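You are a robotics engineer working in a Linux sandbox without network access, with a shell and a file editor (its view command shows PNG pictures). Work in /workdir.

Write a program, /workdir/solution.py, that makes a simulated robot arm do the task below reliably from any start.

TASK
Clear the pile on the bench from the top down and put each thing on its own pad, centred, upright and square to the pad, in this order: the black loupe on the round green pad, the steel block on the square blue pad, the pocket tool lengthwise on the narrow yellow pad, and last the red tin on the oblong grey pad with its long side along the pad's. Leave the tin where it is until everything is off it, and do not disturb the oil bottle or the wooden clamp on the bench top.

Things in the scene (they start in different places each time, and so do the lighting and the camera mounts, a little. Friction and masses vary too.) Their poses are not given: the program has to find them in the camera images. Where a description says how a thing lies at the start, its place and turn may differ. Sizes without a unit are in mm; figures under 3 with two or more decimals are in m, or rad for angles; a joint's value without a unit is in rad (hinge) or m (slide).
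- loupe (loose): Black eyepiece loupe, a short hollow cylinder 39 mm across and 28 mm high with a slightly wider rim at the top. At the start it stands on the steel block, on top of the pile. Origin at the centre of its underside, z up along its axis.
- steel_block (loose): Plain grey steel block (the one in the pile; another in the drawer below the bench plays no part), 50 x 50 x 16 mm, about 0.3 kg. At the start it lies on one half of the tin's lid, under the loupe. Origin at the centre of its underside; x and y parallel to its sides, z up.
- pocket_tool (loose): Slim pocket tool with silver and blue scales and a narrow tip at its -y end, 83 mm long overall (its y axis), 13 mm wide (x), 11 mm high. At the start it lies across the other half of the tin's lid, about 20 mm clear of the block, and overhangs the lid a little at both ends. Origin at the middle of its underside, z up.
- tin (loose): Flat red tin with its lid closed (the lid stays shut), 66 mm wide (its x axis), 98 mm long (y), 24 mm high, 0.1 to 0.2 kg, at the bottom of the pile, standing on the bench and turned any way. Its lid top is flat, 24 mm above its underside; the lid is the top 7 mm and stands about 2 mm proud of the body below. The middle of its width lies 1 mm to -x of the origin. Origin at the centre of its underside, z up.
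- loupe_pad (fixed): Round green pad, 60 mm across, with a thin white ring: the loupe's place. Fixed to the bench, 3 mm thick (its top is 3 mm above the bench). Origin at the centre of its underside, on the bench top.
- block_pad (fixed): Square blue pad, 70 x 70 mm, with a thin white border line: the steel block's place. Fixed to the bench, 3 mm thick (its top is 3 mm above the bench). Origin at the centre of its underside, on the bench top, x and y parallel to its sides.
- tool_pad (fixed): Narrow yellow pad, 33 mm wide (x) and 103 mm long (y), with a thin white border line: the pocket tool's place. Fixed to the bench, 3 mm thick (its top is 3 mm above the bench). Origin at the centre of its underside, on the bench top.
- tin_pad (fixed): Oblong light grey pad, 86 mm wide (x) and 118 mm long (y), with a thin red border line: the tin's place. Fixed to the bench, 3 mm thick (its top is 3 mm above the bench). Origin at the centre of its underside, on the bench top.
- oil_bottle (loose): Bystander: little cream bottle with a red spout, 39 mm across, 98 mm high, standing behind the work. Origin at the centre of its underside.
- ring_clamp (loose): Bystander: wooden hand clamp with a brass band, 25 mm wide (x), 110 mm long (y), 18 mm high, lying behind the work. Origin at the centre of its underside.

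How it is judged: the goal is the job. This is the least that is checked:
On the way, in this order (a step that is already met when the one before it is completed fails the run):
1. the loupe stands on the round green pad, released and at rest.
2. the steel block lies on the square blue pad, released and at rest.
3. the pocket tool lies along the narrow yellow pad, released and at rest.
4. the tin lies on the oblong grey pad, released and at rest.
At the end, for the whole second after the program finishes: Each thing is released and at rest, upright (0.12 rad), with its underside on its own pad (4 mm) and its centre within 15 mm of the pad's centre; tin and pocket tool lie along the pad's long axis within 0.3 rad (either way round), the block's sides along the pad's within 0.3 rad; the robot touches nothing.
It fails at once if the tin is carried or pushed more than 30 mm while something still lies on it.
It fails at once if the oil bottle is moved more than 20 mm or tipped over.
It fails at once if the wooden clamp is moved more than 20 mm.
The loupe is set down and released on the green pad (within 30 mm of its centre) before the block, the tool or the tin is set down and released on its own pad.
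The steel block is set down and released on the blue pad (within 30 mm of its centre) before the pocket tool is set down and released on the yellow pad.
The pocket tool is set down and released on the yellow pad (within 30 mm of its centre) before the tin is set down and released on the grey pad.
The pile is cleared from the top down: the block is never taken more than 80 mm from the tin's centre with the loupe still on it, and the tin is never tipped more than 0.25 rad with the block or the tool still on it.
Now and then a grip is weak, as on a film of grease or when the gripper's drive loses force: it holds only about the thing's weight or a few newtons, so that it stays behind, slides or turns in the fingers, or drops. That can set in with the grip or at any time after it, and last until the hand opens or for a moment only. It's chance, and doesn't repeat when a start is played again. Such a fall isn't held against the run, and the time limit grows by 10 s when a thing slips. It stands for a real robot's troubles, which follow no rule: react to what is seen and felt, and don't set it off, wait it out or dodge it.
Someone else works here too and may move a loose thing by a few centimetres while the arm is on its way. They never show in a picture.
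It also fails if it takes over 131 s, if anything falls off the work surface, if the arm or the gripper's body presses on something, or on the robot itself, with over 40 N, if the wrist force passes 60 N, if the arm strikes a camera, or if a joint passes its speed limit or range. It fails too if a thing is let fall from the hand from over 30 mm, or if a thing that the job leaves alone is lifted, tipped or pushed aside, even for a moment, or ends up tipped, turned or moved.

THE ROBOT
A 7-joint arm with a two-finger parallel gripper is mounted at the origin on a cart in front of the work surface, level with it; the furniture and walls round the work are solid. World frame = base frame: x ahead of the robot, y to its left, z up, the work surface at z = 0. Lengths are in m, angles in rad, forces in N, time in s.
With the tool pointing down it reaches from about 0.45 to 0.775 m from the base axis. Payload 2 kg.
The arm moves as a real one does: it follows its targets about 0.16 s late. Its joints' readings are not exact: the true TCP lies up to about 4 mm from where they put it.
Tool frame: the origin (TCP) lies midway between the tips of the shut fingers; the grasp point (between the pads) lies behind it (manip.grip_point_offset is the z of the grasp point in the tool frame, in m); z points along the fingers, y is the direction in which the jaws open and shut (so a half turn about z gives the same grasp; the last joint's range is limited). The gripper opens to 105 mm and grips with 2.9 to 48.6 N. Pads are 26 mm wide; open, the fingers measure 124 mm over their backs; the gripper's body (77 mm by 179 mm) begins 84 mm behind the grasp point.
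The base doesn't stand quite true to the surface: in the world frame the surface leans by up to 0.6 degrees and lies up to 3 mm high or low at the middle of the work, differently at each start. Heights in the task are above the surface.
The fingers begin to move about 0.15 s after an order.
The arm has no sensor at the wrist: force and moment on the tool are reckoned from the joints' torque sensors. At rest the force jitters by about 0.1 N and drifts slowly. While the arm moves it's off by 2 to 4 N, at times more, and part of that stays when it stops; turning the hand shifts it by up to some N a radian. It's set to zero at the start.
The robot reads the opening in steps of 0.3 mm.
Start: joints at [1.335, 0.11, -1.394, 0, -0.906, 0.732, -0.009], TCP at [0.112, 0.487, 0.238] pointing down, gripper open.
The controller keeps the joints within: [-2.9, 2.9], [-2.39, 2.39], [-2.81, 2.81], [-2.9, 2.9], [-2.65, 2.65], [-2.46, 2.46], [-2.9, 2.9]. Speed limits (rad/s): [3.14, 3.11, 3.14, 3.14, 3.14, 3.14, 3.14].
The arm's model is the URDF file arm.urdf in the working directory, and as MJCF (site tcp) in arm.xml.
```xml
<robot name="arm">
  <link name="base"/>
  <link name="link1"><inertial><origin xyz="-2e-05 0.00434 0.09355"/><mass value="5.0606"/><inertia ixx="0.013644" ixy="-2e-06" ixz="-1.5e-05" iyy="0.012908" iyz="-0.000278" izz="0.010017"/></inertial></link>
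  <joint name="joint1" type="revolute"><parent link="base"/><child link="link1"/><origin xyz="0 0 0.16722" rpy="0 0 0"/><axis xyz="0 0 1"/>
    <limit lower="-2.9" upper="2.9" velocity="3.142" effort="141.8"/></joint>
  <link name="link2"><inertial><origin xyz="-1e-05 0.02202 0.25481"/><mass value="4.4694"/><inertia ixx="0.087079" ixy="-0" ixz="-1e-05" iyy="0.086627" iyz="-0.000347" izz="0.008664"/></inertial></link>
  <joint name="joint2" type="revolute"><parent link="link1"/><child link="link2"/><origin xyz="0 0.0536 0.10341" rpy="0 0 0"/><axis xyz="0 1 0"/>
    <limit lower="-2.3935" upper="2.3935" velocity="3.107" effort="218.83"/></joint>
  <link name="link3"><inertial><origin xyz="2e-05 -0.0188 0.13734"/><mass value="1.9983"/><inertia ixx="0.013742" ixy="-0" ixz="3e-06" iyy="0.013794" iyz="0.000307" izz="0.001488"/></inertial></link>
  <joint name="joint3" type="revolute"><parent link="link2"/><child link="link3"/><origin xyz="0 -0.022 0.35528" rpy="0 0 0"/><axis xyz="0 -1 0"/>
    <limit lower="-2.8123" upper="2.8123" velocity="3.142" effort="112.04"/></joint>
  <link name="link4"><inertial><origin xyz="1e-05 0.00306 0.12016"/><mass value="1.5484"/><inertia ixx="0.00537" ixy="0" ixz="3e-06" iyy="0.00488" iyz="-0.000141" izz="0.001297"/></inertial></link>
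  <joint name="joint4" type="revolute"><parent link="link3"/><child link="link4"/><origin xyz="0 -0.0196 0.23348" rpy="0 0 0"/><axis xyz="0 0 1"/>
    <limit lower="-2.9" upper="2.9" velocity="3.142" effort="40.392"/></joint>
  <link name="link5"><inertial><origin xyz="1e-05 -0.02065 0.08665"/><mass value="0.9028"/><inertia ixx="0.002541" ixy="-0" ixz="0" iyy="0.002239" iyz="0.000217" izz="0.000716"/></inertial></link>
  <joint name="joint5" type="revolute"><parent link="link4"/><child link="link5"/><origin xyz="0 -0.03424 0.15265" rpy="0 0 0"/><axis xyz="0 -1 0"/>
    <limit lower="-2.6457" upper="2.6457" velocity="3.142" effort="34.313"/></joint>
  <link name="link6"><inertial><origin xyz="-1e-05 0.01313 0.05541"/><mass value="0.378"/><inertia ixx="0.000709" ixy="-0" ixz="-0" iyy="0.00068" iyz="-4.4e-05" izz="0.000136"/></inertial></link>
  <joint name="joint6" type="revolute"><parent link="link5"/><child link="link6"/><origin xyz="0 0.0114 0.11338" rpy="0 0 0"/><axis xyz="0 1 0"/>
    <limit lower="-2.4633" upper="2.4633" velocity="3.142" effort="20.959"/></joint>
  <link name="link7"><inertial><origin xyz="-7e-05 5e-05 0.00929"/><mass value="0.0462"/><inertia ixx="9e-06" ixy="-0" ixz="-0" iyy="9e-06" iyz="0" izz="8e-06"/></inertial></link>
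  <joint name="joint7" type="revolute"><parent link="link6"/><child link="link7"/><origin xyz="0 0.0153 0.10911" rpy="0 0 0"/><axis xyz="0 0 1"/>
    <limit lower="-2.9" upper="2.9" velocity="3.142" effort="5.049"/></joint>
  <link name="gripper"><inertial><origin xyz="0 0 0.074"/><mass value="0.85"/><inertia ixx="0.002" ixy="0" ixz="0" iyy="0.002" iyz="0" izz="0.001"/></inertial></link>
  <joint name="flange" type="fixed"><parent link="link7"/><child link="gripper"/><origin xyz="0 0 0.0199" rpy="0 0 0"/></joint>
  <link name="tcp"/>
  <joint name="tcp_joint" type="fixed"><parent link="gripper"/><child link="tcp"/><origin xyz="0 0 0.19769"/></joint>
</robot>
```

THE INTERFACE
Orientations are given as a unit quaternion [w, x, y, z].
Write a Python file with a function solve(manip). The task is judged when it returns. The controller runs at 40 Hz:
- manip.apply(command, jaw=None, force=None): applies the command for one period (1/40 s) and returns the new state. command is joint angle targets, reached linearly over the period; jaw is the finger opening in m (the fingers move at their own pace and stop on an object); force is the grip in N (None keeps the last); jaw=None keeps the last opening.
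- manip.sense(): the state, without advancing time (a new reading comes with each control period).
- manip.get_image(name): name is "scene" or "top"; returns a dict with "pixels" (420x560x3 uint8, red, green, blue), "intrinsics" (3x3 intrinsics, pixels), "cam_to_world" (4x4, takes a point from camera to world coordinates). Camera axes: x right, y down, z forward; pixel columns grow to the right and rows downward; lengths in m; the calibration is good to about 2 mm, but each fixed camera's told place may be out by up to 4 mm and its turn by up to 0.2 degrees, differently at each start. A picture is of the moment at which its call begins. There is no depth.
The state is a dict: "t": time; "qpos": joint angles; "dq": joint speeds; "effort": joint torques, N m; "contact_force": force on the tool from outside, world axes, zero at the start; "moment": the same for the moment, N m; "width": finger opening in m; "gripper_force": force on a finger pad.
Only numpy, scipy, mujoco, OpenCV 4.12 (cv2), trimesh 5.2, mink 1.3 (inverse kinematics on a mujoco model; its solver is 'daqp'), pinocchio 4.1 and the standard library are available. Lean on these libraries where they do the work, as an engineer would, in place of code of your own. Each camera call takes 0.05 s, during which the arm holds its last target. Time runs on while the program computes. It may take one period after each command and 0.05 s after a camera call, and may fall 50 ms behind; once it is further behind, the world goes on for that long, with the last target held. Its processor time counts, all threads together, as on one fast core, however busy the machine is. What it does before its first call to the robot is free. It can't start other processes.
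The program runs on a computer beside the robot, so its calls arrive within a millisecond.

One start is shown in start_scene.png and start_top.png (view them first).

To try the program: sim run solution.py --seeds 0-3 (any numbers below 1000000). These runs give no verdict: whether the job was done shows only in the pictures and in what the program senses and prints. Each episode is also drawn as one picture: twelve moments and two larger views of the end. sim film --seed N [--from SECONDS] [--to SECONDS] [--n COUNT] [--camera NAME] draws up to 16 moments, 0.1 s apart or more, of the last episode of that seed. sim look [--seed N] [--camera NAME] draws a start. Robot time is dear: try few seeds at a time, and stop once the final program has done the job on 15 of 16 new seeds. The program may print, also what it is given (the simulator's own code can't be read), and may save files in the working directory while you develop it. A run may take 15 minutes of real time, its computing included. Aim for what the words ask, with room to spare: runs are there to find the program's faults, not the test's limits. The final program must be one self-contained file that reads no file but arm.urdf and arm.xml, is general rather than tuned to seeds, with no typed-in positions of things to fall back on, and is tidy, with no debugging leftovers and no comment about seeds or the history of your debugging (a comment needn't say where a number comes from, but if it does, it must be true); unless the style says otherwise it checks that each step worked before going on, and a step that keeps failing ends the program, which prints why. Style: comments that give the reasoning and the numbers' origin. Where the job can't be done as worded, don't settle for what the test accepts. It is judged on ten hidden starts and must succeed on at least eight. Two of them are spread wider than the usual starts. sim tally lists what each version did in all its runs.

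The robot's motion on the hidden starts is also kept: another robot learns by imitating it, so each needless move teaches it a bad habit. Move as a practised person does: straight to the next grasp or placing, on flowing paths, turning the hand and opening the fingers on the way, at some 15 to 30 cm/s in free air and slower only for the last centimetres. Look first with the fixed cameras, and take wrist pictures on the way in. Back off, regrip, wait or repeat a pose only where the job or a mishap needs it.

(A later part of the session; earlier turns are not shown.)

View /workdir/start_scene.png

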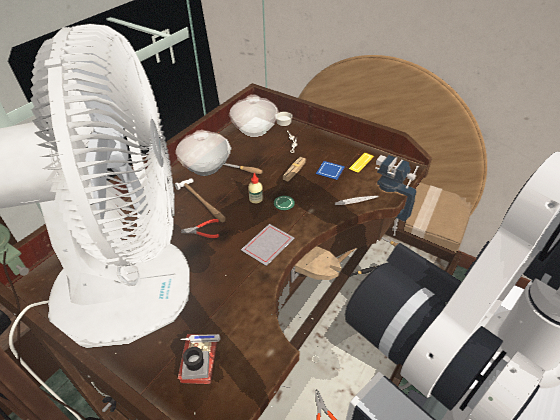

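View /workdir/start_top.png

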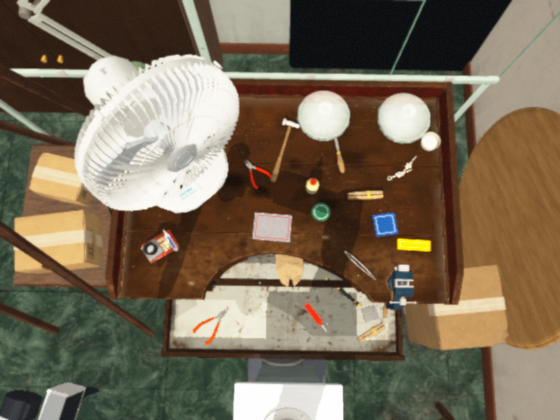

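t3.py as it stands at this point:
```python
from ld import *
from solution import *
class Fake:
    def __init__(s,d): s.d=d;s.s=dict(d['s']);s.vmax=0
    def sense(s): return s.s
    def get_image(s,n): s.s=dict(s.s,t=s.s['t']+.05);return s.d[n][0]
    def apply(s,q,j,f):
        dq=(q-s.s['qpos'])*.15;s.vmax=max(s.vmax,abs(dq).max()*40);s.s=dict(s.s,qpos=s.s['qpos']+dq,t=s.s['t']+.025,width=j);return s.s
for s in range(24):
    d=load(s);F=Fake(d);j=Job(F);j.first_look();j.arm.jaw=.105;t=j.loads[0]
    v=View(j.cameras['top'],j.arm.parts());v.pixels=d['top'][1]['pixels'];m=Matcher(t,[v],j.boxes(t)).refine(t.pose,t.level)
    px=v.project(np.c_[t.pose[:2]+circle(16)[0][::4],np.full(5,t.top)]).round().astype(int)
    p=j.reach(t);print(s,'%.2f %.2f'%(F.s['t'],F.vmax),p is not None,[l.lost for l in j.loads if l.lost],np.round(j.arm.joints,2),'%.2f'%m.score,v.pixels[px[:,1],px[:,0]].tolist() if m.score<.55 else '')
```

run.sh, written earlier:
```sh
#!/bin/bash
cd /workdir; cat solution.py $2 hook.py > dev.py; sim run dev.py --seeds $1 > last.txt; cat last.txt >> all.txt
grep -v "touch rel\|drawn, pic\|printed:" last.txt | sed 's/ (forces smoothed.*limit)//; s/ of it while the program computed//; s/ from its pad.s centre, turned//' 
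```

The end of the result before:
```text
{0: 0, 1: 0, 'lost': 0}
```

```bash
cd /workdir; python t3.py >o.txt && grep -c True o.txt; ./run.sh 30-32 inj1.py | grep -v " put \|touch\|has moved"; ./run.sh 33,36,37 inj2.py | grep -v " put \|touch"
```

```text
24
seed 30: ran (29.57 s, 0.39 s)
  peaks: {'wrist_N': 15.86, 'joint_speed': 0.54}
    pile [690. -45. 811.] plane [-0.  2. -4.]
    3.0 INJECT loupe [-0.026 -0.025  0.032] 0.2
    3.04-3.24 top sees loupe change [ 27.  25. -32.] lost=False hand [-99. 153. 125.]
    3.04-3.24 top sees steel block change [ 27.  25. -32.] lost=False hand [-101.  159.  125.]
    3.04-3.24 top sees pocket tool change [ 25.  24. -32.] lost=False hand [-144.  198.  125.]
    3.04-3.24 top sees tin change [ 26.  25. -32.] lost=False hand [-122.  176.  125.]
    5.1 grip loupe True w=37.3 F=15.0 pick [ 668.  -21.   49. 1571.] open 71
    9.9 INJECT steel block [-0.038  0.008  0.087] 0.12
    9.94-10.04 top sees steel block change [ 39.  -8. -77.] lost=False hand [ 13. -98.  63.]
    9.94-10.04 top sees pocket tool change [ 36. -11. -77.] lost=False hand [-32. -61.  63.]
    9.94-10.04 top sees tin change [ 38. -10. -77.] lost=False hand [ -9. -82.  63.]
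    11.4 grip steel block True w=49.8 F=30.0 pick [670. -27.  32. 703.] open 82
    14.1 INJECT pocket tool [ 0.029 -0.008  0.145] 0.27
    14.22-14.37 top sees pocket tool change [ -36.    1. 3006.] lost=False hand [-130.  152.   43.]
    16.9 grip pocket tool True w=12.4 F=20.0 pick [ 712.  -65.   26. 2342.] open 45
    20.54-20.72 top sees tin change [ -32.   12. -150.] lost=False hand [-276.  475.    5.]
    21.77-21.84 scene sees pocket tool change [ 3.  3. -9.] lost=False hand [  88. -154.   39.]
    22.2 INJECT tin [ 0.005 -0.029 -0.104] 0.21
    22.39-22.57 top sees tin change [ -5.  29. 111.] lost=False hand [-85. 183.  44.]
    24.3 grip tin True w=63.8 F=25.0 pick [ 688.  -44.    9. 3964.] open 98
    loupe: 1.8 mm 0.00 rad
    steel block: 2.8 mm 0.03 rad
    pocket tool: 4.3 mm 0.01 rad
    tin: 1.7 mm 0.01 rad
    log fe5876 t=28.2 views 30
seed 31: ran (28.52 s, 0.28 s)
  peaks: {'wrist_N': 16.33, 'joint_speed': 0.65}
    pile [ 578.   83. 3037.] plane [ 0.  1. -0.]
    2.5 INJECT loupe [ 0.005 -0.035 -0.159] 0.19
    2.42-2.65 top sees loupe change [  -0.   -0. -159.] lost=False hand [-119.  150.  135.]
    2.42-2.65 top sees steel block change [  0.   0. 141.] lost=False hand [-122.  155.  135.]
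    2.42-2.65 top sees tin change [ -3.   1. 141.] lost=False hand [-125.  131.  135.]
    4.5 grip loupe True w=37.6 F=15.0 pick [ 572.   63.   49. 1674.] open 71
    7.25-7.33 top sees steel block change [  -1.   -0. -130.] lost=False hand [  67. -183.   12.]
    8.2 INJECT steel block [0.007 0.032 0.029] 0.13
    9.6 grip steel block True w=49.8 F=30.0 pick [574.  59.  32.  33.] open 82
    13.6 INJECT pocket tool [ 0.03  -0.006 -0.176] 0.19
    13.53-13.60 scene sees pocket tool change [  36.   -8. -176.] lost=False hand [-34. 184.  48.]
    13.53-13.60 scene sees tin change [  30.   -6. -176.] lost=False hand [-30. 218.  48.]
    13.82-13.97 top sees pocket tool change [-36.   8. 168.] lost=False hand [-52. 113.  54.]
    13.82-13.97 top sees tin change [-31.   6. 168.] lost=False hand [-42. 146.  54.]
    16.0 grip pocket tool True w=12.4 F=20.0 pick [ 584.  115.   26. 1364.] open 45
    18.57-18.65 top sees tin change [   4.    0. -136.] lost=False hand [ 124. -121.    5.]
    19.1 INJECT tin [-0.006  0.035 -0.17 ] 0.2
    19.20-19.38 top sees tin change [  6. -35. 159.] lost=False hand [ 128. -156.   49.]
    19.50-19.68 scene sees pocket tool change [6. 0. 5.] lost=False hand [-1. -6. 88.]
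    21.7 grip tin True w=63.8 F=25.0 pick [ 577.   82.    9. -123.] open 98
    loupe: 1.8 mm 0.00 rad
    steel block: 5.3 mm 0.01 rad
    pocket tool: 2.1 mm 0.00 rad
    tin: 1.0 mm 0.00 rad
    log 7b8d3e t=27.1 views 29
seed 32: ran (31.45 s, 0.42 s)
  peaks: {'wrist_N': 15.99, 'joint_speed': 0.2}
    pile [573. 314. 391.] plane [ 1.  1. -1.]
    2.1 INJECT loupe [ 0.025 -0.023 -0.095] 0.16
    2.17-2.50 top sees loupe change [-26.  22.   0.] lost=False hand [-163.   66.  135.]
    2.17-2.50 top sees steel block change [-26.  22.   0.] lost=False hand [-166.   62.  135.]
    2.17-2.50 top sees pocket tool change [-22.  24.  95.] lost=False hand [-184.  119.  135.]
    2.17-2.50 top sees tin change [-26.  22.   0.] lost=False hand [-175.   86.  135.]
    4.3 grip loupe True w=37.6 F=15.0 pick [ 560.  333.   49. 2000.] open 71
    7.5 INJECT steel block [ 0.038  0.008 -0.056] 0.24
    7.65-7.78 scene sees steel block change [-39.  -8.  92.] lost=False hand [   3. -187.   46.]
    7.65-7.78 scene sees pocket tool change [-35.  -7.  81.] lost=False hand [ -18. -133.   46.]
    7.65-7.78 scene sees tin change [-37.  -8.  92.] lost=False hand [  -5. -164.   46.]
    9.4 grip steel block True w=49.8 F=30.0 pick [ 563.  336.   32. 1924.] open 74
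    12.7 INJECT pocket tool [-0.003 -0.032  0.26 ] 0.26
    12.88-13.03 top sees pocket tool change [  -4.   27. -259.] lost=False hand [  -8. -193.   46.]
    12.88-13.03 top sees tin change [   3.   32. -259.] lost=False hand [  13. -220.   46.]
    15.4 grip pocket tool True w=12.4 F=20.0 pick [ 580.  277.   26. 2031.] open 45
    the grip on the pocket tool is weak
    16.1 grip pocket tool True w=12.4 F=20.0 pick [ 580.  277.   26. 2031.] open 45
    22.8 INJECT tin [-0.004 -0.03   0.136] 0.15
    22.95-23.10 scene sees tin change [   3.   29. -142.] lost=False hand [-48. -64.  56.]
    24.8 grip tin True w=63.8 F=25.0 pick [570. 311.   9. 423.] open 98
    loupe: 1.8 mm 0.00 rad
    steel block: 2.3 mm 0.02 rad
    pocket tool: 6.4 mm 0.01 rad
    tin: 1.2 mm 0.01 rad
    log 9e11dc t=30.1 views 26
3 run
seed 33: ran (41.04 s, 0.34 s)
  peaks: {'wrist_N': 34.83, 'joint_speed': 0.43}
    pile [ 562. -314.  513.] plane [ 0. -2.  1.]
    5.9 grip loupe True w=37.3 F=15.0 pick [ 573. -330.   49. 1309.] open 71
    8.6 INJECT drop loupe [ 685.  182.   38. 2089.]
    the loupe has slipped out of the fingers
    9.0 RECOVER ['loupe']
    10.8 found [('[674. 173.   0.]', 3), ('[ 573. -335.  510.]', 24), ('[ 544. -285. 5183.]', 24), ('[ 562. -314.  513.]', 0)]
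    13.2 grip loupe True w=37.3 F=15.0 pick [ 674.  174.   12. 2094.] open 71
    18.7 grip steel block True w=49.8 F=29.9 pick [ 573. -335.   32.  513.] open 82
    20.3 INJECT drop steel block [ 636.  -65.   37. 1330.]
    the steel block has slipped out of the fingers
    20.9 RECOVER ['steel block']
    22.5 found [('[688. 183.   0.]', 3), ('[ 652.  -15. -211.]', 0), ('[ 544. -285. 5176.]', 24), ('[ 562. -314.  513.]', 0)]
    24.7 grip steel block True w=50.1 F=29.8 pick [ 652.  -13.    8. 1382.] open 82
    29.9 grip pocket tool True w=12.4 F=20.0 pick [ 550. -280.   26. 2040.] open 45
    31.5 INJECT drop pocket tool [ 634. -222.   31. 3321.]
    34.2 grip tin True w=63.8 F=25.0 pick [ 562. -312.    9. 3658.] open 84
    37.4 INJECT drop tin [ 501.  330.   39. 2977.]
    the tin has slipped out of the fingers
    37.7 RECOVER ['tin']
    39.6 found [('[688. 183.   0.]', 3), ('[662.  22.  35.]', 3), ('[ 633. -226. 6451.]', 3), ('[ 500.  345. -259.]', 3)]
    loupe: 3.1 mm 0.00 rad
    steel block: 1.1 mm 0.00 rad
    pocket tool: 2.8 mm 0.02 rad
    tin: 9.2 mm 0.09 rad
    log cdb3b6 t=39.6 views 46
seed 36: ran (35.0 s, 0.85 s)
  peaks: {'wrist_N': 14.17, 'joint_speed': 0.39}
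    pile [ 664.   14. 2591.] plane [-0. -1.  1.]
    5.0 grip loupe True w=37.9 F=15.0 pick [ 672.   35.   49. 1571.] open 71
    the grip on the loupe is weak
    5.6 grip loupe True w=37.9 F=15.0 pick [ 672.   35.   49. 1571.] open 71
    12.0 grip steel block True w=49.8 F=30.0 pick [ 674.   36.   32. 2544.] open 82
    the grip on the steel block is weak
    12.7 grip steel block True w=49.8 F=30.0 pick [ 674.   36.   32. 2544.] open 82
    16.59-16.67 scene sees steel block change [ 1. -4. 15.] lost=False hand [33. 97. 47.]
    19.0 grip pocket tool True w=12.4 F=20.0 pick [ 640.  -10.   26. 1064.] open 45
    20.2 INJECT drop pocket tool [ 603. -119.   32.  -14.]
    the pocket tool has slipped out of the fingers
    20.6 RECOVER ['pocket tool']
    22.1 found [('[574. 388. 524.]', 3), ('[ 548. -323.  276.]', 3), ('[ 606. -143.   -5.]', 3), ('[ 664.   14. 2591.]', 0)]
    24.9 grip tin True w=63.8 F=25.0 pick [ 664.   17.    9. -532.] open 90
    25.6 INJECT drop tin [ 663.   59.   33. -374.]
    the tin has slipped out of the fingers
    26.2 RECOVER ['tin']
    27.8 found [('[574. 388. 524.]', 3), ('[ 548. -322.  277.]', 3), ('[ 606. -143.   -6.]', 3), ('[ 665.  110. 2966.]', 3)]
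    30.3 grip tin True w=64.1 F=25.0 pick [ 665.  112.   12. -175.] open 98
    loupe: 2.8 mm 0.00 rad
    steel block: 4.8 mm 0.01 rad
    pocket tool: 5.8 mm 0.14 rad
    tin: 0.6 mm 0.00 rad
    log 27920d t=33.6 views 36
seed 37: ran (32.12 s, 0.38 s)
  peaks: {'wrist_N': 19.11, 'joint_speed': 0.59}
    pile [ 624. -216. 1282.] plane [-0.  0. -4.]
    5.5 grip loupe True w=37.6 F=15.0 pick [ 596. -207.   49. 1309.] open 71
    6.8 INJECT drop loupe [ 597. -341.   38. 1052.]
    9.4 grip steel block True w=49.8 F=30.0 pick [ 602. -207.   32. 1234.] open 82
    10.6 INJECT drop steel block [ 606.  -24.   37. 1257.]
    the steel block has slipped out of the fingers
    11.3 RECOVER ['steel block']
    13.2 found [('[ 599. -344. -261.]', 3), ('[ 608.   42. 1192.]', 0), ('[ 657. -223. 2835.]', 24), ('[ 624. -216. 1282.]', 0)]
    15.4 grip steel block True w=49.8 F=29.9 pick [ 608.   42.    8. 1190.] open 82
    18.20-18.27 scene sees steel block change [-1.  4. 10.] lost=False hand [  17. -108.   48.]
    20.8 grip pocket tool True w=12.4 F=20.0 pick [ 654. -229.   26. -306.] open 45
    22.2 INJECT drop pocket tool [ 575.  -92.   31. -213.]
    25.3 grip tin True w=63.8 F=25.0 pick [ 623. -216.    9. 1282.] open 98
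    28.2 INJECT drop tin [ 568.  336.   39. 3263.]
    the tin has slipped out of the fingers
    28.6 RECOVER ['tin']
    30.7 found [('[ 602. -345. -261.]', 3), ('[ 609.  112. 1279.]', 3), ('[ 577.  -85. 2932.]', 3), ('[572. 342. 142.]', 3)]
    loupe: 4.8 mm 0.00 rad
    steel block: 4.0 mm 0.01 rad
    pocket tool: 2.1 mm 0.00 rad
    tin: 4.7 mm 0.00 rad
    log 2cc151 t=30.7 views 30
3 run
```

```bash
cd /workdir; sed -n 1,560p solution.py
```

```bash
cd /workdir; sed -n 561,960p solution.py
```

```bash
cd /workdir; sed -n '961,$p' solution.py; awk 'length>100{print FILENAME": "FNR}' solution.py
```

```text
"""Clear the pile on the jeweller's bench, top down, each thing onto its own pad.

Seeing:  point models of the things are matched against colour maps of both fixed cameras.
         Matching runs in slices between control periods, so the arm keeps moving meanwhile.
Moving:  low arcs over the bench, smoothed so that lift, travel and descent flow together.
Feeling: the bench's height is only known to some millimetres, so things are set down by touch.

Poses on the bench are (x, y, yaw); hand poses are (x, y, z, yaw) of the TCP, with the fingers
pointing down and yaw the direction in which the jaws open. Heights are above the bench.
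"""
import time
from collections import deque, namedtuple

import cv2
import mink
import mujoco
import numpy as np
from scipy.ndimage import maximum_filter1d
from scipy.optimize import least_squares
from scipy.spatial.transform import Rotation

cv2.setNumThreads(1)  # all threads' time is charged, so more of them gain nothing

MM = 0.001
PERIOD = 1 / 40
CAMERAS = ("top", "scene")
IMAGE_SHAPE = (420, 560)
MAX_TRIES = 6  # for each thing

# An upright box: centre, turn, half sides, a radius added all round, heights of top and foot.
Box = namedtuple("Box", "x y yaw hx hy radius top foot", defaults=[0.0])

# The built-in furniture, measured in the two cameras' pictures (the vice's height by touch).
BENCH = np.array([(0.39, 0.53), (0.39, 0.26), (0.45, 0.245), (0.50, 0.19), (0.535, 0.09),
                  (0.53, 0.0), (0.50, -0.10), (0.45, -0.19), (0.39, -0.25), (0.39, -0.49),
                  (0.90, -0.49), (0.90, 0.21), (0.76, 0.22), (0.665, 0.33), (0.665, 0.53)])
FURNITURE = [
    Box(0.435, -0.331, 0, 0.049, 0.031, 0, 0.088),   # vice
    Box(0.491, -0.333, 0, 0.010, 0.016, 0, 0.085),   # its anvil
    Box(0.74, -0.52, 0, 0.35, 0.03, 0, 0.062),       # the bench's side walls
    Box(0.74, 0.56, 0, 0.35, 0.03, 0, 0.062),
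    Box(0.80, 0.35, 0, 0, 0, 0.135, 0.04),           # foot of the fan
]
# The fan's head overhangs the bench at the height of the wrist. It is modelled as a flat
# spheroid, fitted to its silhouettes and to slow touches with the arm; good to some 10 mm.
FAN_CENTRE = np.array([0.751, 0.293, 0.40])
FAN_AXIS = np.array([0.733, 0.677, -0.068])  # pointing away from the robot
FAN_DEPTH, FAN_RADIUS = 0.06, 0.215


class Stop(Exception):
    """The job can't go on; the message says why."""


def wrap(angle, period):
    return (angle + period / 2) % period - period / 2


def turned(xy, yaw):
    """Vectors xy (..., 2) turned by yaw; the two broadcast."""
    c, s = np.cos(yaw), np.sin(yaw)
    return np.stack([c * xy[..., 0] - s * xy[..., 1], s * xy[..., 0] + c * xy[..., 1]], -1)


def gap(a, b):
    """Distance between two boxes' footprints along the best separating axis (<0: overlap)."""
    c, s = np.abs(np.cos(a.yaw - b.yaw)), np.abs(np.sin(a.yaw - b.yaw))
    dx, dy = b.x - a.x, b.y - a.y
    best = np.hypot(dx, dy) - np.hypot(a.hx, a.hy) - np.hypot(b.hx, b.hy)
    for p, q in ((a, b), (b, a)):
        along = np.abs(dx * np.cos(p.yaw) + dy * np.sin(p.yaw)) - p.hx - c * q.hx - s * q.hy
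        across = np.abs(dy * np.cos(p.yaw) - dx * np.sin(p.yaw)) - p.hy - s * q.hx - c * q.hy
        best = np.maximum(best, np.maximum(along, across))
    return best - a.radius - b.radius


def grid(*axes):
    return np.stack(np.meshgrid(*axes), -1).reshape(-1, len(axes))


def corners(box, margin=0.0):
    """Points in space whose hull is the box, widened by a margin."""
    if box.radius:
        xy = circle((box.radius + margin) / MM)[0]
    else:
        xy = grid([-1, 1], [-1, 1]) * (box.hx + margin, box.hy + margin)
    xy = (box.x, box.y) + turned(xy, box.yaw)
    return np.vstack([np.c_[xy, np.full(len(xy), z)] for z in (box.foot, box.top)])


def depth_map(polygon):
    """A function giving how far points (..., 2) lie inside the polygon (<0: outside)."""
    cell, cells, origin = 2 * MM, 1000, -1.0
    inside = np.zeros((cells, cells), np.uint8)
    cv2.fillPoly(inside, [np.round((polygon[:, ::-1] - origin) / cell).astype(np.int32)], 1)
    depth = cell * (cv2.distanceTransform(inside, cv2.DIST_L2, 5)
                    - cv2.distanceTransform(1 - inside, cv2.DIST_L2, 5))

    def lookup(xy):
        index = np.clip(np.round((xy - origin) / cell).astype(int), 0, cells - 1)
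        return depth[index[..., 0], index[..., 1]]
    return lookup


depth_on_bench = depth_map(BENCH)


def finish(job):
    """Run a sliced computation (a generator) to its end and return its result."""
    try:
        while True:
            next(job)
    except StopIteration as end:
        return end.value


# ------------------------------------------------------------------------------------ things

def ramp(value, zero, one):
    return np.clip((value - zero) * (1 / (one - zero)), 0, 1)


# Soft colour classes, with limits read off the pictures. v is the brightest channel; rg, gb and
# rb are channel differences over v, which shadows hardly change. The bench has rb of 0.4 to 0.7.
Features = namedtuple("Features", "v rg gb rb gain")
COLOURS = {
    "black": lambda p: ramp(p.v * p.gain, 110, 90) * ramp(abs(p.rb), 0.38, 0.22),
    "steel": lambda p: ramp(p.v, 275, 240) * ramp(p.v, 35, 55) * ramp(abs(p.rb), 0.3, 0.16),
    "pale": lambda p: ramp(p.v, 90, 130) * ramp(abs(p.rb), 0.32, 0.14),
    "silver": lambda p: ramp(p.v, 100, 150) * ramp(p.rb, 0.22, 0.06),
    "stripe": lambda p: ramp(p.v, 70, 110) * ramp(p.gb, -0.06, -0.3),
    "red": lambda p: ramp(p.v, 55, 90) * ramp(p.rg - p.gb, 0.2, 0.42),
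    "cream": lambda p: ramp(p.v, 100, 150) * ramp(p.gb, 0.03, 0.1) * ramp(p.rg, 0.3, 0.15),
    "light": lambda p: ramp(p.v, 100, 150) * ramp(p.rg, 0.3, 0.15),
    "wood": lambda p: ramp(p.v, 100, 200) * ramp(p.gb, 0.04, 0.12) * ramp(p.rg, 0.4, 0.25),
    "green": lambda p: ramp(p.v, 60, 90) * ramp(p.rg, 0.05, -0.2) * ramp(p.gb, -0.05, 0.05),
    "blue": lambda p: ramp(p.v, 90, 130) * ramp(p.gb, 0.0, -0.15),
    "yellow": lambda p: ramp(p.v, 120, 170) * ramp(p.gb, 0.3, 0.5),
}

# Points on a thing where a colour is expected (weight > 0) or must be absent (weight < 0).
# Points with normals lie on the silhouette: at the foot on the camera's side, else at height z.
Layer = namedtuple("Layer", "colour weight xy z normals", defaults=[None])


def circle(*radii):
    """Points and outward normals of circles; radii in mm."""
    angles = np.linspace(0, 2 * np.pi, 20, endpoint=False)
    normals = np.c_[np.cos(angles), np.sin(angles)]
    return np.vstack([r * MM * normals for r in radii]), np.vstack([normals] * len(radii))


def border(width, length, *offsets):
    """Points and outward normals of a rectangle's sides, moved outward by offsets; in mm."""
    points, normals = [], []
    for offset in offsets:
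        for normal in np.array([(1, 0), (-1, 0), (0, 1), (0, -1)]):
            out, side = (width, length) if normal[0] else (length, width)
            for t in np.linspace(-1, 1, max(2, round(side / 11))) * (side / 2 - 4):
                points.append(normal * (out / 2 + offset) + normal[::-1] * t)
                normals.append(normal)
    return np.array(points) * MM, np.array(normals)


def patch(xs, ys):
    return grid(xs, ys) * MM


class Thing:
    """A model of something on the bench, and where it is believed to be."""

    def __init__(self, name, size, symmetry, layers):
        self.name = name
        self.width, self.length, self.height = np.array(size) * MM
        self.symmetry = symmetry  # the turn that leaves it looking the same; 0 if it is round
        self.layers = layers
        self.lookalikes = []      # things that could pass for it, and are blanked out
        self.pose = None
        self.level = 0.0          # height of its underside

    @property
    def top(self):
        return self.level + self.height

    def box(self):
        if not self.symmetry:
            return Box(*self.pose, 0, 0, self.width / 2, self.top, self.level)
        return Box(*self.pose, self.width / 2, self.length / 2, 0, self.top, self.level)

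    def covers_point(self, xy):
        return gap(self.box(), Box(*xy[:2], 0, 0, 0, 0, 0)) < 0


class Load(Thing):
    """A thing to be moved, its pad, and how it is held: across its width, at its balance."""

    def __init__(self, name, size, symmetry, layers, pad, tip_height, force, balance=0.0):
        super().__init__(name, size, symmetry, layers)
        self.pad = pad
        self.tip_height = tip_height  # of the fingertips above its underside
        self.force = force
        self.thin = tip_height < 5 * MM  # too thin to grip without first feeling what it lies on
        self.balance = balance        # y of its centre of mass
        self.checked = False          # seen in a picture since the hand last left it
        self.offset_rows = None       # how the place it was left at depends on the hand's offset
        self.lost = False
        self.tries = 0

    def count_try(self):
        self.tries += 1
        if self.tries > MAX_TRIES:
            raise Stop(f"the {self.name} is not on the {self.pad.name} after {MAX_TRIES} tries")

    def change_to(self, pose):
        """The shift and the least turn that take it to a pose."""
        change = pose - self.pose
        return np.r_[change[:2], wrap(change[2], self.symmetry) if self.symmetry else 0.0]

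    def misplacement(self):
        """Its distance from the pad's centre, and its turn against the pad."""
        change = self.change_to(self.pad.pose)
        return np.hypot(*change[:2]), abs(wrap(change[2], np.pi))

    def placed(self):
        # Two thirds of the 15 mm and 0.3 rad allowed; the rest covers the error of measuring.
        distance, turn = self.misplacement()
        return distance < 10 * MM and turn < 0.2


def outlined(colour, weight, shape, height):
    return Layer(colour, weight, shape[0], height * MM, shape[1])


def make_pad(name, colour, width, length, symmetry):
    if symmetry:
        inside, outside = border(width, length, -2, -12), border(width, length, 2, 5)
    else:
        inside, outside = circle(width / 2 - 2, width / 4), circle(width / 2 + 2, width / 2 + 5)
    return Thing(name, (width, length, 3), symmetry,
                 [Layer(colour, 1, inside[0], 3 * MM), Layer(colour, -1, outside[0], 3 * MM)])


def make_loads():
    """The things to move, in order. Sizes are the task's; markings are read off the pictures."""
    loupe = Load("loupe", (39, 39, 28), 0, [
        Layer("black", 0.6, circle(15, 17.5)[0], 28 * MM),
        outlined("black", 0.4, circle(16.5), 28),
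        outlined("black", -0.85, circle(21, 23.5), 28),
        Layer("black", -0.15, circle(2, 6)[0], 14 * MM),  # the bore
    ], make_pad("green pad", "green", 60, 60, 0), tip_height=9 * MM, force=15)
    # The fingertips aim at half the block's height: an error of height either way then
    # neither misses the block nor catches the wider tin under it.
    block = Load("steel block", (50, 50, 16), np.pi / 2, [
        Layer("steel", 0.5, border(50, 50, -3, -12)[0], 16 * MM),
        outlined("steel", 0.5, border(50, 50, -2), 16),
        outlined("steel", -1, border(50, 50, 2, 4), 16),
    ], make_pad("blue pad", "blue", 70, 70, np.pi / 2), tip_height=7.5 * MM, force=30)
    # The tool's body runs from y = -22 to 41.5 mm, so its balance lies off the origin.
    tool = Load("pocket tool", (13, 83, 11), 2 * np.pi, [
        Layer("stripe", 0.5, patch([-1, 1], np.linspace(-10, 28, 8)), 11 * MM),
        Layer("silver", 0.3, patch([-3, 0, 3], [-19, -15, 34, 38]), 10 * MM),
        Layer("silver", 0.2, patch([0], [-25, -29, -33, -37]), 7 * MM),
        Layer("stripe", -0.5, patch([-7, 7], np.linspace(-10, 28, 8)), 11 * MM),
        Layer("silver", -0.5, np.r_[patch([-3, 0, 3], [-47, 47]), patch([-8, 8], [-30, -34, -38]),
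                                    patch([-11, 11], [34, 38])], 7 * MM),
    ], make_pad("yellow pad", "yellow", 33, 103, np.pi), tip_height=2 * MM, force=20,
        balance=7 * MM)
    tool.lookalikes = [block.pad]  # beside the block its margin is a blue stripe too
    tin = Load("tin", (66, 98, 24), np.pi, [
        Layer("red", 0.55, border(64, 98, -3, -6)[0], 24 * MM),
        Layer("light", 0.45, border(46, 78, -2)[0], 24 * MM),  # the label
        Layer("light", -0.4, border(46, 78, 2)[0], 24 * MM),
        outlined("red", -0.6, border(64, 98, 3, 6), 24),
    ], make_pad("grey pad", "pale", 86, 118, np.pi), tip_height=9 * MM, force=25)
    return [loupe, block, tool, tin]


def make_bystanders():
    bottle = Thing("oil bottle", (39, 39, 98), 0, [
        Layer("red", 0.4, circle(3)[0], 82 * MM),
        outlined("cream", 0.6, circle(16), 50),
        outlined("cream", -1, circle(23, 27), 60),
    ])
    clamp = Thing("wooden clamp", (25, 110, 18), np.pi, [
        Layer("wood", 1, patch([-7, 7], np.linspace(-50, 50, 12)), 18 * MM),
        outlined("wood", -1, border(25, 110, 3, 6), 18),
    ])
    return [bottle, clamp]


# ------------------------------------------------------------------------------------ seeing

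# projection: from points above the bench to pixels; balance: channel gains that make grey neutral.
Camera = namedtuple("Camera", "name projection balance")
Match = namedtuple("Match", "pose level score seen")


class View:
    """What a camera sees at one moment: the pixels the arm leaves free, then the picture."""

    def __init__(self, camera, arm_parts, pixels=None):
        self.name, self.projection, self.balance = camera
        self.eye = -np.linalg.solve(self.projection[:, :3], self.projection[:, 3])
        self.free = self.without(arm_parts, np.ones(IMAGE_SHAPE, np.uint8))
        self.pixels = pixels
        self.features = None
        self.maps = {}

    def project(self, points):
        h = points @ self.projection[:, :3].T + self.projection[:, 3]
        return h[..., :2] / np.maximum(h[..., 2:], 0.02)

    def without(self, parts, mask):
        """The mask with the hulls of some sets of points in space blanked out."""
        for points in parts:
            hull = cv2.convexHull(np.round(self.project(points)).astype(np.int32))
            cv2.fillConvexPoly(mask, hull, 0)
        return mask

    def free_for(self, box, others):
        """The pixels not taken by the arm or by other boxes above this one or in front of it."""
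        def distance(b):
            return np.hypot(b.x - self.eye[0], b.y - self.eye[1])
        front = [b for b in others if b.top > box.foot + MM and gap(b, box) < 0.15
                 and (b.foot > box.top - MM or distance(b) < distance(box))]
        return self.without([corners(b, 2 * MM) for b in front], self.free.copy())

    def share(self, box, others=()):
        """The share of a box's top that is in view."""
        xy = grid(*[np.linspace(-1, 1, 5)] * 2) * (box.hx + box.radius, box.hy + box.radius)
        points = np.c_[(box.x, box.y) + turned(xy, box.yaw), np.full(len(xy), box.top)]
        pixels = self.project(points)[None].astype(np.float32)
        return cv2.remap(self.free_for(box, others), pixels, None, cv2.INTER_NEAREST).mean()

    def white_balance(self, grey):
        """Channel gains that take the light's tint off a thing known to be grey."""
        xy = grey.pose[:2] + patch(*[np.linspace(-20, 20, 7)] * 2)
        u, v = np.round(self.project(np.c_[xy, np.full(len(xy), grey.top)])).astype(int).T
        tint = np.median(self.pixels[v.clip(0, IMAGE_SHAPE[0] - 1), u], axis=0) + 1
        return np.clip(tint.mean() / tint, 0.85, 1.15)

    def colour(self, name):
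        if self.features is None:
            pixels = self.pixels
            if self.name == "top":  # its lens is soft: undo some of the blur
                pixels = cv2.addWeighted(pixels, 2, cv2.GaussianBlur(pixels, (0, 0), 1.0), -1, 0)
            r, g, b = (c * np.float32(k) for c, k in zip(cv2.split(pixels), self.balance))
            v = np.maximum(np.maximum(r, g), b)
            scale = 1 / (v + 8)  # the 8 keeps noise from giving black a hue
            gain = 1.0 if self.name == "top" else 1.2  # dark things show darker in the scene camera
            self.features = Features(v, (r - g) * scale, (g - b) * scale, (r - b) * scale, gain)
        if name not in self.maps:
            self.maps[name] = COLOURS[name](self.features)
        return self.maps[name]


class Matcher:
    """Scores poses of one thing in some views: 1 is a perfect match, 0 is bare bench."""

    def __init__(self, thing, views, others=()):
        self.thing = thing
        self.sources = []
        for view in views:
            free = view.free_for(thing.box(), others) if others else view.free.copy()
            free = view.without([corners(t.box(), 2 * MM) for t in thing.lookalikes], free)
            free = free.astype(np.float32)
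            maps = {name: cv2.merge([view.colour(name) * free, free])
                    for name in {layer.colour for layer in thing.layers}}
            self.sources.append((view, maps))

    def scores(self, centres, yaws, level):
        """The score and the share in view for each centre (rows) and yaw (columns)."""
        score = seen = 0
        for layer in self.thing.layers:
            xy = turned(layer.xy, yaws[:, None])
            sums = 0
            for view, maps in self.sources:
                z = np.full(xy.shape[:2], layer.z)
                if layer.normals is not None:
                    to_eye = view.eye[:2] - centres.mean(0)
                    z[turned(layer.normals, yaws[:, None]) @ to_eye > 0] = 0
                matrix, shift = view.projection[:, :3], view.projection[:, 3]
                a = (matrix[:, :2] @ centres.T + shift[:, None]).astype(np.float32)
                b = (matrix @ np.c_[xy.reshape(-1, 2), z.ravel() + level].T).astype(np.float32)
                u, v, w = a[:, :, None] + b[:, None, :]
                samples = cv2.remap(maps[layer.colour], u / w, v / w, cv2.INTER_LINEAR)
                sums = sums + cv2.reduce(samples.reshape(-1, len(layer.xy), 2), 1, cv2.REDUCE_AVG)
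            found, visible = sums.reshape(len(centres), len(yaws), 2).transpose(2, 0, 1)
            # The 0.05 keeps a few stray visible points from speaking for a hidden layer.
            score = score + layer.weight * found / (visible + 0.05)
            seen = seen + max(layer.weight, 0) * visible
        return score, seen

    def refine(self, pose, level):
        """Climb to the nearest best pose, in steps of 1.5 mm and 0.035 rad."""
        steps = np.arange(-2, 3)
        shifts = grid(steps, steps) * 1.5 * MM
        turns = steps * 0.035 if self.thing.symmetry else np.zeros(1)
        for _ in range(4):
            score, seen = self.scores(pose[:2] + shifts, pose[2] + turns, level)
            weights = np.exp((score - score.max()) / 0.015)  # averages over a flat peak
            weights /= weights.sum()
            step = np.r_[weights.sum(1) @ shifts, weights.sum(0) @ turns]
            pose = pose + step
            if np.abs(step[:2]).max() < 1.2 * MM and abs(step[2]) < 0.03:
                break
        return Match(pose, level, score.max(), (weights * seen).sum())

    def search(self, centres, level):
        """The best match with its centre among the given ones, turned any way (sliced)."""
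        # Only spots with more of the thing's main colour than their surroundings need a close look.
        main = self.thing.layers[0]
        reach = np.abs(main.xy).max() + 3 * MM
        amount = 0
        for view, maps in self.sources:
            pixels = view.project(np.c_[centres, np.full(len(centres), level + main.z)])
            ends = view.project(np.c_[centres.mean(0) + [(0, -reach), (0, reach)], (level, level)])
            size = int(np.hypot(*(ends[1] - ends[0]))) | 1
            colour = maps[main.colour][..., 0]
            excess = cv2.blur(colour, (size, size)) - 0.7 * cv2.blur(colour, (2 * size + 1,) * 2)
            amount = amount + cv2.remap(excess, pixels[None].astype(np.float32), None,
                                        cv2.INTER_LINEAR)[0]
            yield
        centres = centres[np.sort(np.argsort(-amount)[:3000 if len(centres) > 3000 else 700])]
        yaws = np.arange(0, self.thing.symmetry or 0.1, np.pi / 18)
        rows = []
        for chunk in np.array_split(centres, 1 + len(centres) * len(yaws) // 1500):
            rows.append(self.scores(chunk, yaws, level)[0])
            yield
        score = np.vstack(rows)
        matches = []
        for k in np.argsort(-score.max(0))[:4]:
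            matches.append(self.refine(np.r_[centres[score[:, k].argmax()], yaws[k]], level))
            yield
        return max(matches, key=lambda match: match.score)


def around(xy, radius):
    """Centres to search near a point, 4 mm apart."""
    offsets = grid(*[np.arange(-radius, radius + MM, 4 * MM)] * 2)
    return xy[:2] + offsets[np.hypot(*offsets.T) <= radius]


def whole_bench():
    centres = grid(np.arange(0.39, 0.87, 4 * MM), np.arange(-0.49, 0.53, 4 * MM))
    return centres[depth_on_bench(centres) > 0]


def plane_row(xy):
    """The bench's height at xy is this row times (height at the work's middle, two slopes)."""
    return np.array([1.0, xy[0] - 0.6, xy[1]])


def offset_rows(xy):
    """A hand at xy shows these rows times (x, y offset, their change along y) away from there."""
    return np.c_[np.eye(2), np.eye(2) * xy[1]]


class Estimate:
    """Some constants, learnt as the job goes (Kalman) from measurements linear in them."""

    def __init__(self, spreads, noise):
        self.value = np.zeros(len(spreads))
        self.covariance = np.diag(spreads) ** 2
        self.noise = noise

    def learn(self, rows, error):
        """A measurement came out `error` larger than rows @ value."""
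        rows = np.atleast_2d(rows)
        expected = rows @ self.covariance @ rows.T + self.noise ** 2 * np.eye(len(rows))
        gain = self.covariance @ rows.T @ np.linalg.inv(expected)
        self.value = self.value + gain @ np.atleast_1d(error)
        self.covariance = self.covariance - gain @ rows @ self.covariance


def calibrate(images, sightings):
    """The likeliest camera poses and bench plane, given things seen by both cameras.

    sightings: (rough point in space, its pixel in each camera). Returns each camera's
    projection of points given above the bench, and the plane.
    """
    # Spreads are about half of the stated limits: 4 mm and 0.2 deg; 3 mm and 0.6 deg.
    spread = np.r_[np.tile([2 * MM] * 3 + [0.0016] * 3, 2), 1.7 * MM, 0.0045, 0.0045]
    points = np.array([point for point, _ in sightings])
    pixels = np.array([seen for _, seen in sightings]).transpose(1, 0, 2)

    def model(x):
        errors = x[:15] * spread
        height, slope_x, slope_y = plane = errors[12:]
        lean = np.eye(4)
        lean[2] = slope_x, slope_y, 1, plane_row((0, 0)) @ plane
        projections = []
        for image, error in zip(images, errors[:12].reshape(2, 6)):
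            pose = np.array(image["cam_to_world"], float)
            pose[:3, 3] += error[:3]
            pose[:3, :3] = Rotation.from_rotvec(error[3:]).as_matrix() @ pose[:3, :3]
            projections.append(image["intrinsics"] @ (np.linalg.inv(pose) @ lean)[:3])
        return projections, plane

    def residuals(x):
        moved = np.c_[points[:, :2] + x[15:].reshape(-1, 2) * MM, points[:, 2], np.ones(len(points))]
        h = moved @ np.transpose(model(x)[0], (0, 2, 1))
        return np.r_[x[:15], (h[..., :2] / h[..., 2:] - pixels).ravel() / 0.35]  # pixels' spread

    return model(least_squares(residuals, np.zeros(15 + 2 * len(points)), method="lm").x)


# ------------------------------------------------------------------------------------ moving

FAST, LIFT, SINK = 0.27, 0.13, 0.10  # m/s in free air
# Meeting the bench at 20 mm/s gave some 25 N. So the hand goes no faster than that where it
# expects a touch, and no faster than 35 mm/s where it might meet something by mishap.
CAREFUL, FEEL = 0.035, 0.018
TURN_RATE = 1.5                      # rad/s
CLEAR = 18 * MM                      # kept between the hand and whatever it passes
LOAD_CLEAR = 10 * MM                 # kept under a load that has slid as low as it can
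FINGER_WIDTH, FINGER_THICKNESS = 26 * MM, 9.5 * MM
MAX_OPENING = 105 * MM
BODY_FOOT = 90 * MM                  # above the fingertips: 84 + 11.5 mm, less a margin


def cylinder(axis, centre, start, end, radius):
    """Points whose hull is a cylinder along the y (1) or z (2) axis; sizes in mm."""
    across = circle(radius)[0] + (0, centre * MM)
    return np.vstack([np.insert(across, axis, along * MM, axis=1) for along in (start, end)])


# Hulls round the arm's links, in their frames, sized to hide them in the pictures.
LINK_HULLS = [
    ("gripper", grid((-42, 42), (-93, 93), (15, 105)) * MM),
    ("link6", cylinder(2, 15, 0, 150, 28)),
    ("link6", cylinder(1, 0, -105, 45, 35)),
    ("link5", cylinder(2, -22, 0, 115, 35)),
    ("link5", cylinder(1, 0, -45, 110, 45)),
    ("link5", cylinder(1, -35, 60, 110, 30)),
    ("link4", cylinder(2, 0, 0, 150, 36)),
    ("link3", cylinder(2, -20, 0, 250, 46)),
    ("link3", cylinder(1, 0, -70, 160, 70)),
    ("link2", cylinder(2, 30, -60, 360, 70)),
]


# The points that come nearest the fan, as (x, y, height above the fingertips): on the gripper's
# body, with x along the jaws, and on the wrist's housing, with x pointing away from the base.
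BODY_POINTS = np.r_[grid((-90, 0, 90), (-22, 22), 178), grid(0, (-57, 57), 150)] * MM
WRIST_POINTS = grid(30, (-95, -35, 30), 327) * MM
FAN_CLEAR = 18 * MM


def fan_gaps(xy, z, yaw):
    """How far each of those points (last axis) is from the fan, with the hand upright."""
    xy, z, yaw = xy[..., None, :], np.asarray(z)[..., None], np.asarray(yaw)[..., None]
    gaps = []
    for points, turn in ((BODY_POINTS, yaw), (WRIST_POINTS, np.arctan2(xy[..., 1], xy[..., 0]))):
        flat = xy + turned(points[:, :2], turn) - FAN_CENTRE[:2]
        up = z + points[:, 2] - FAN_CENTRE[2]
        axial = flat @ FAN_AXIS[:2] + up * FAN_AXIS[2]
        radial = np.sqrt(np.maximum((flat ** 2).sum(-1) + up ** 2 - axial ** 2, 0))
        size = np.hypot(axial / FAN_DEPTH, radial / FAN_RADIUS)
        gaps.append(size * (size - 1) / np.hypot(axial / FAN_DEPTH ** 2, radial / FAN_RADIUS ** 2))
```

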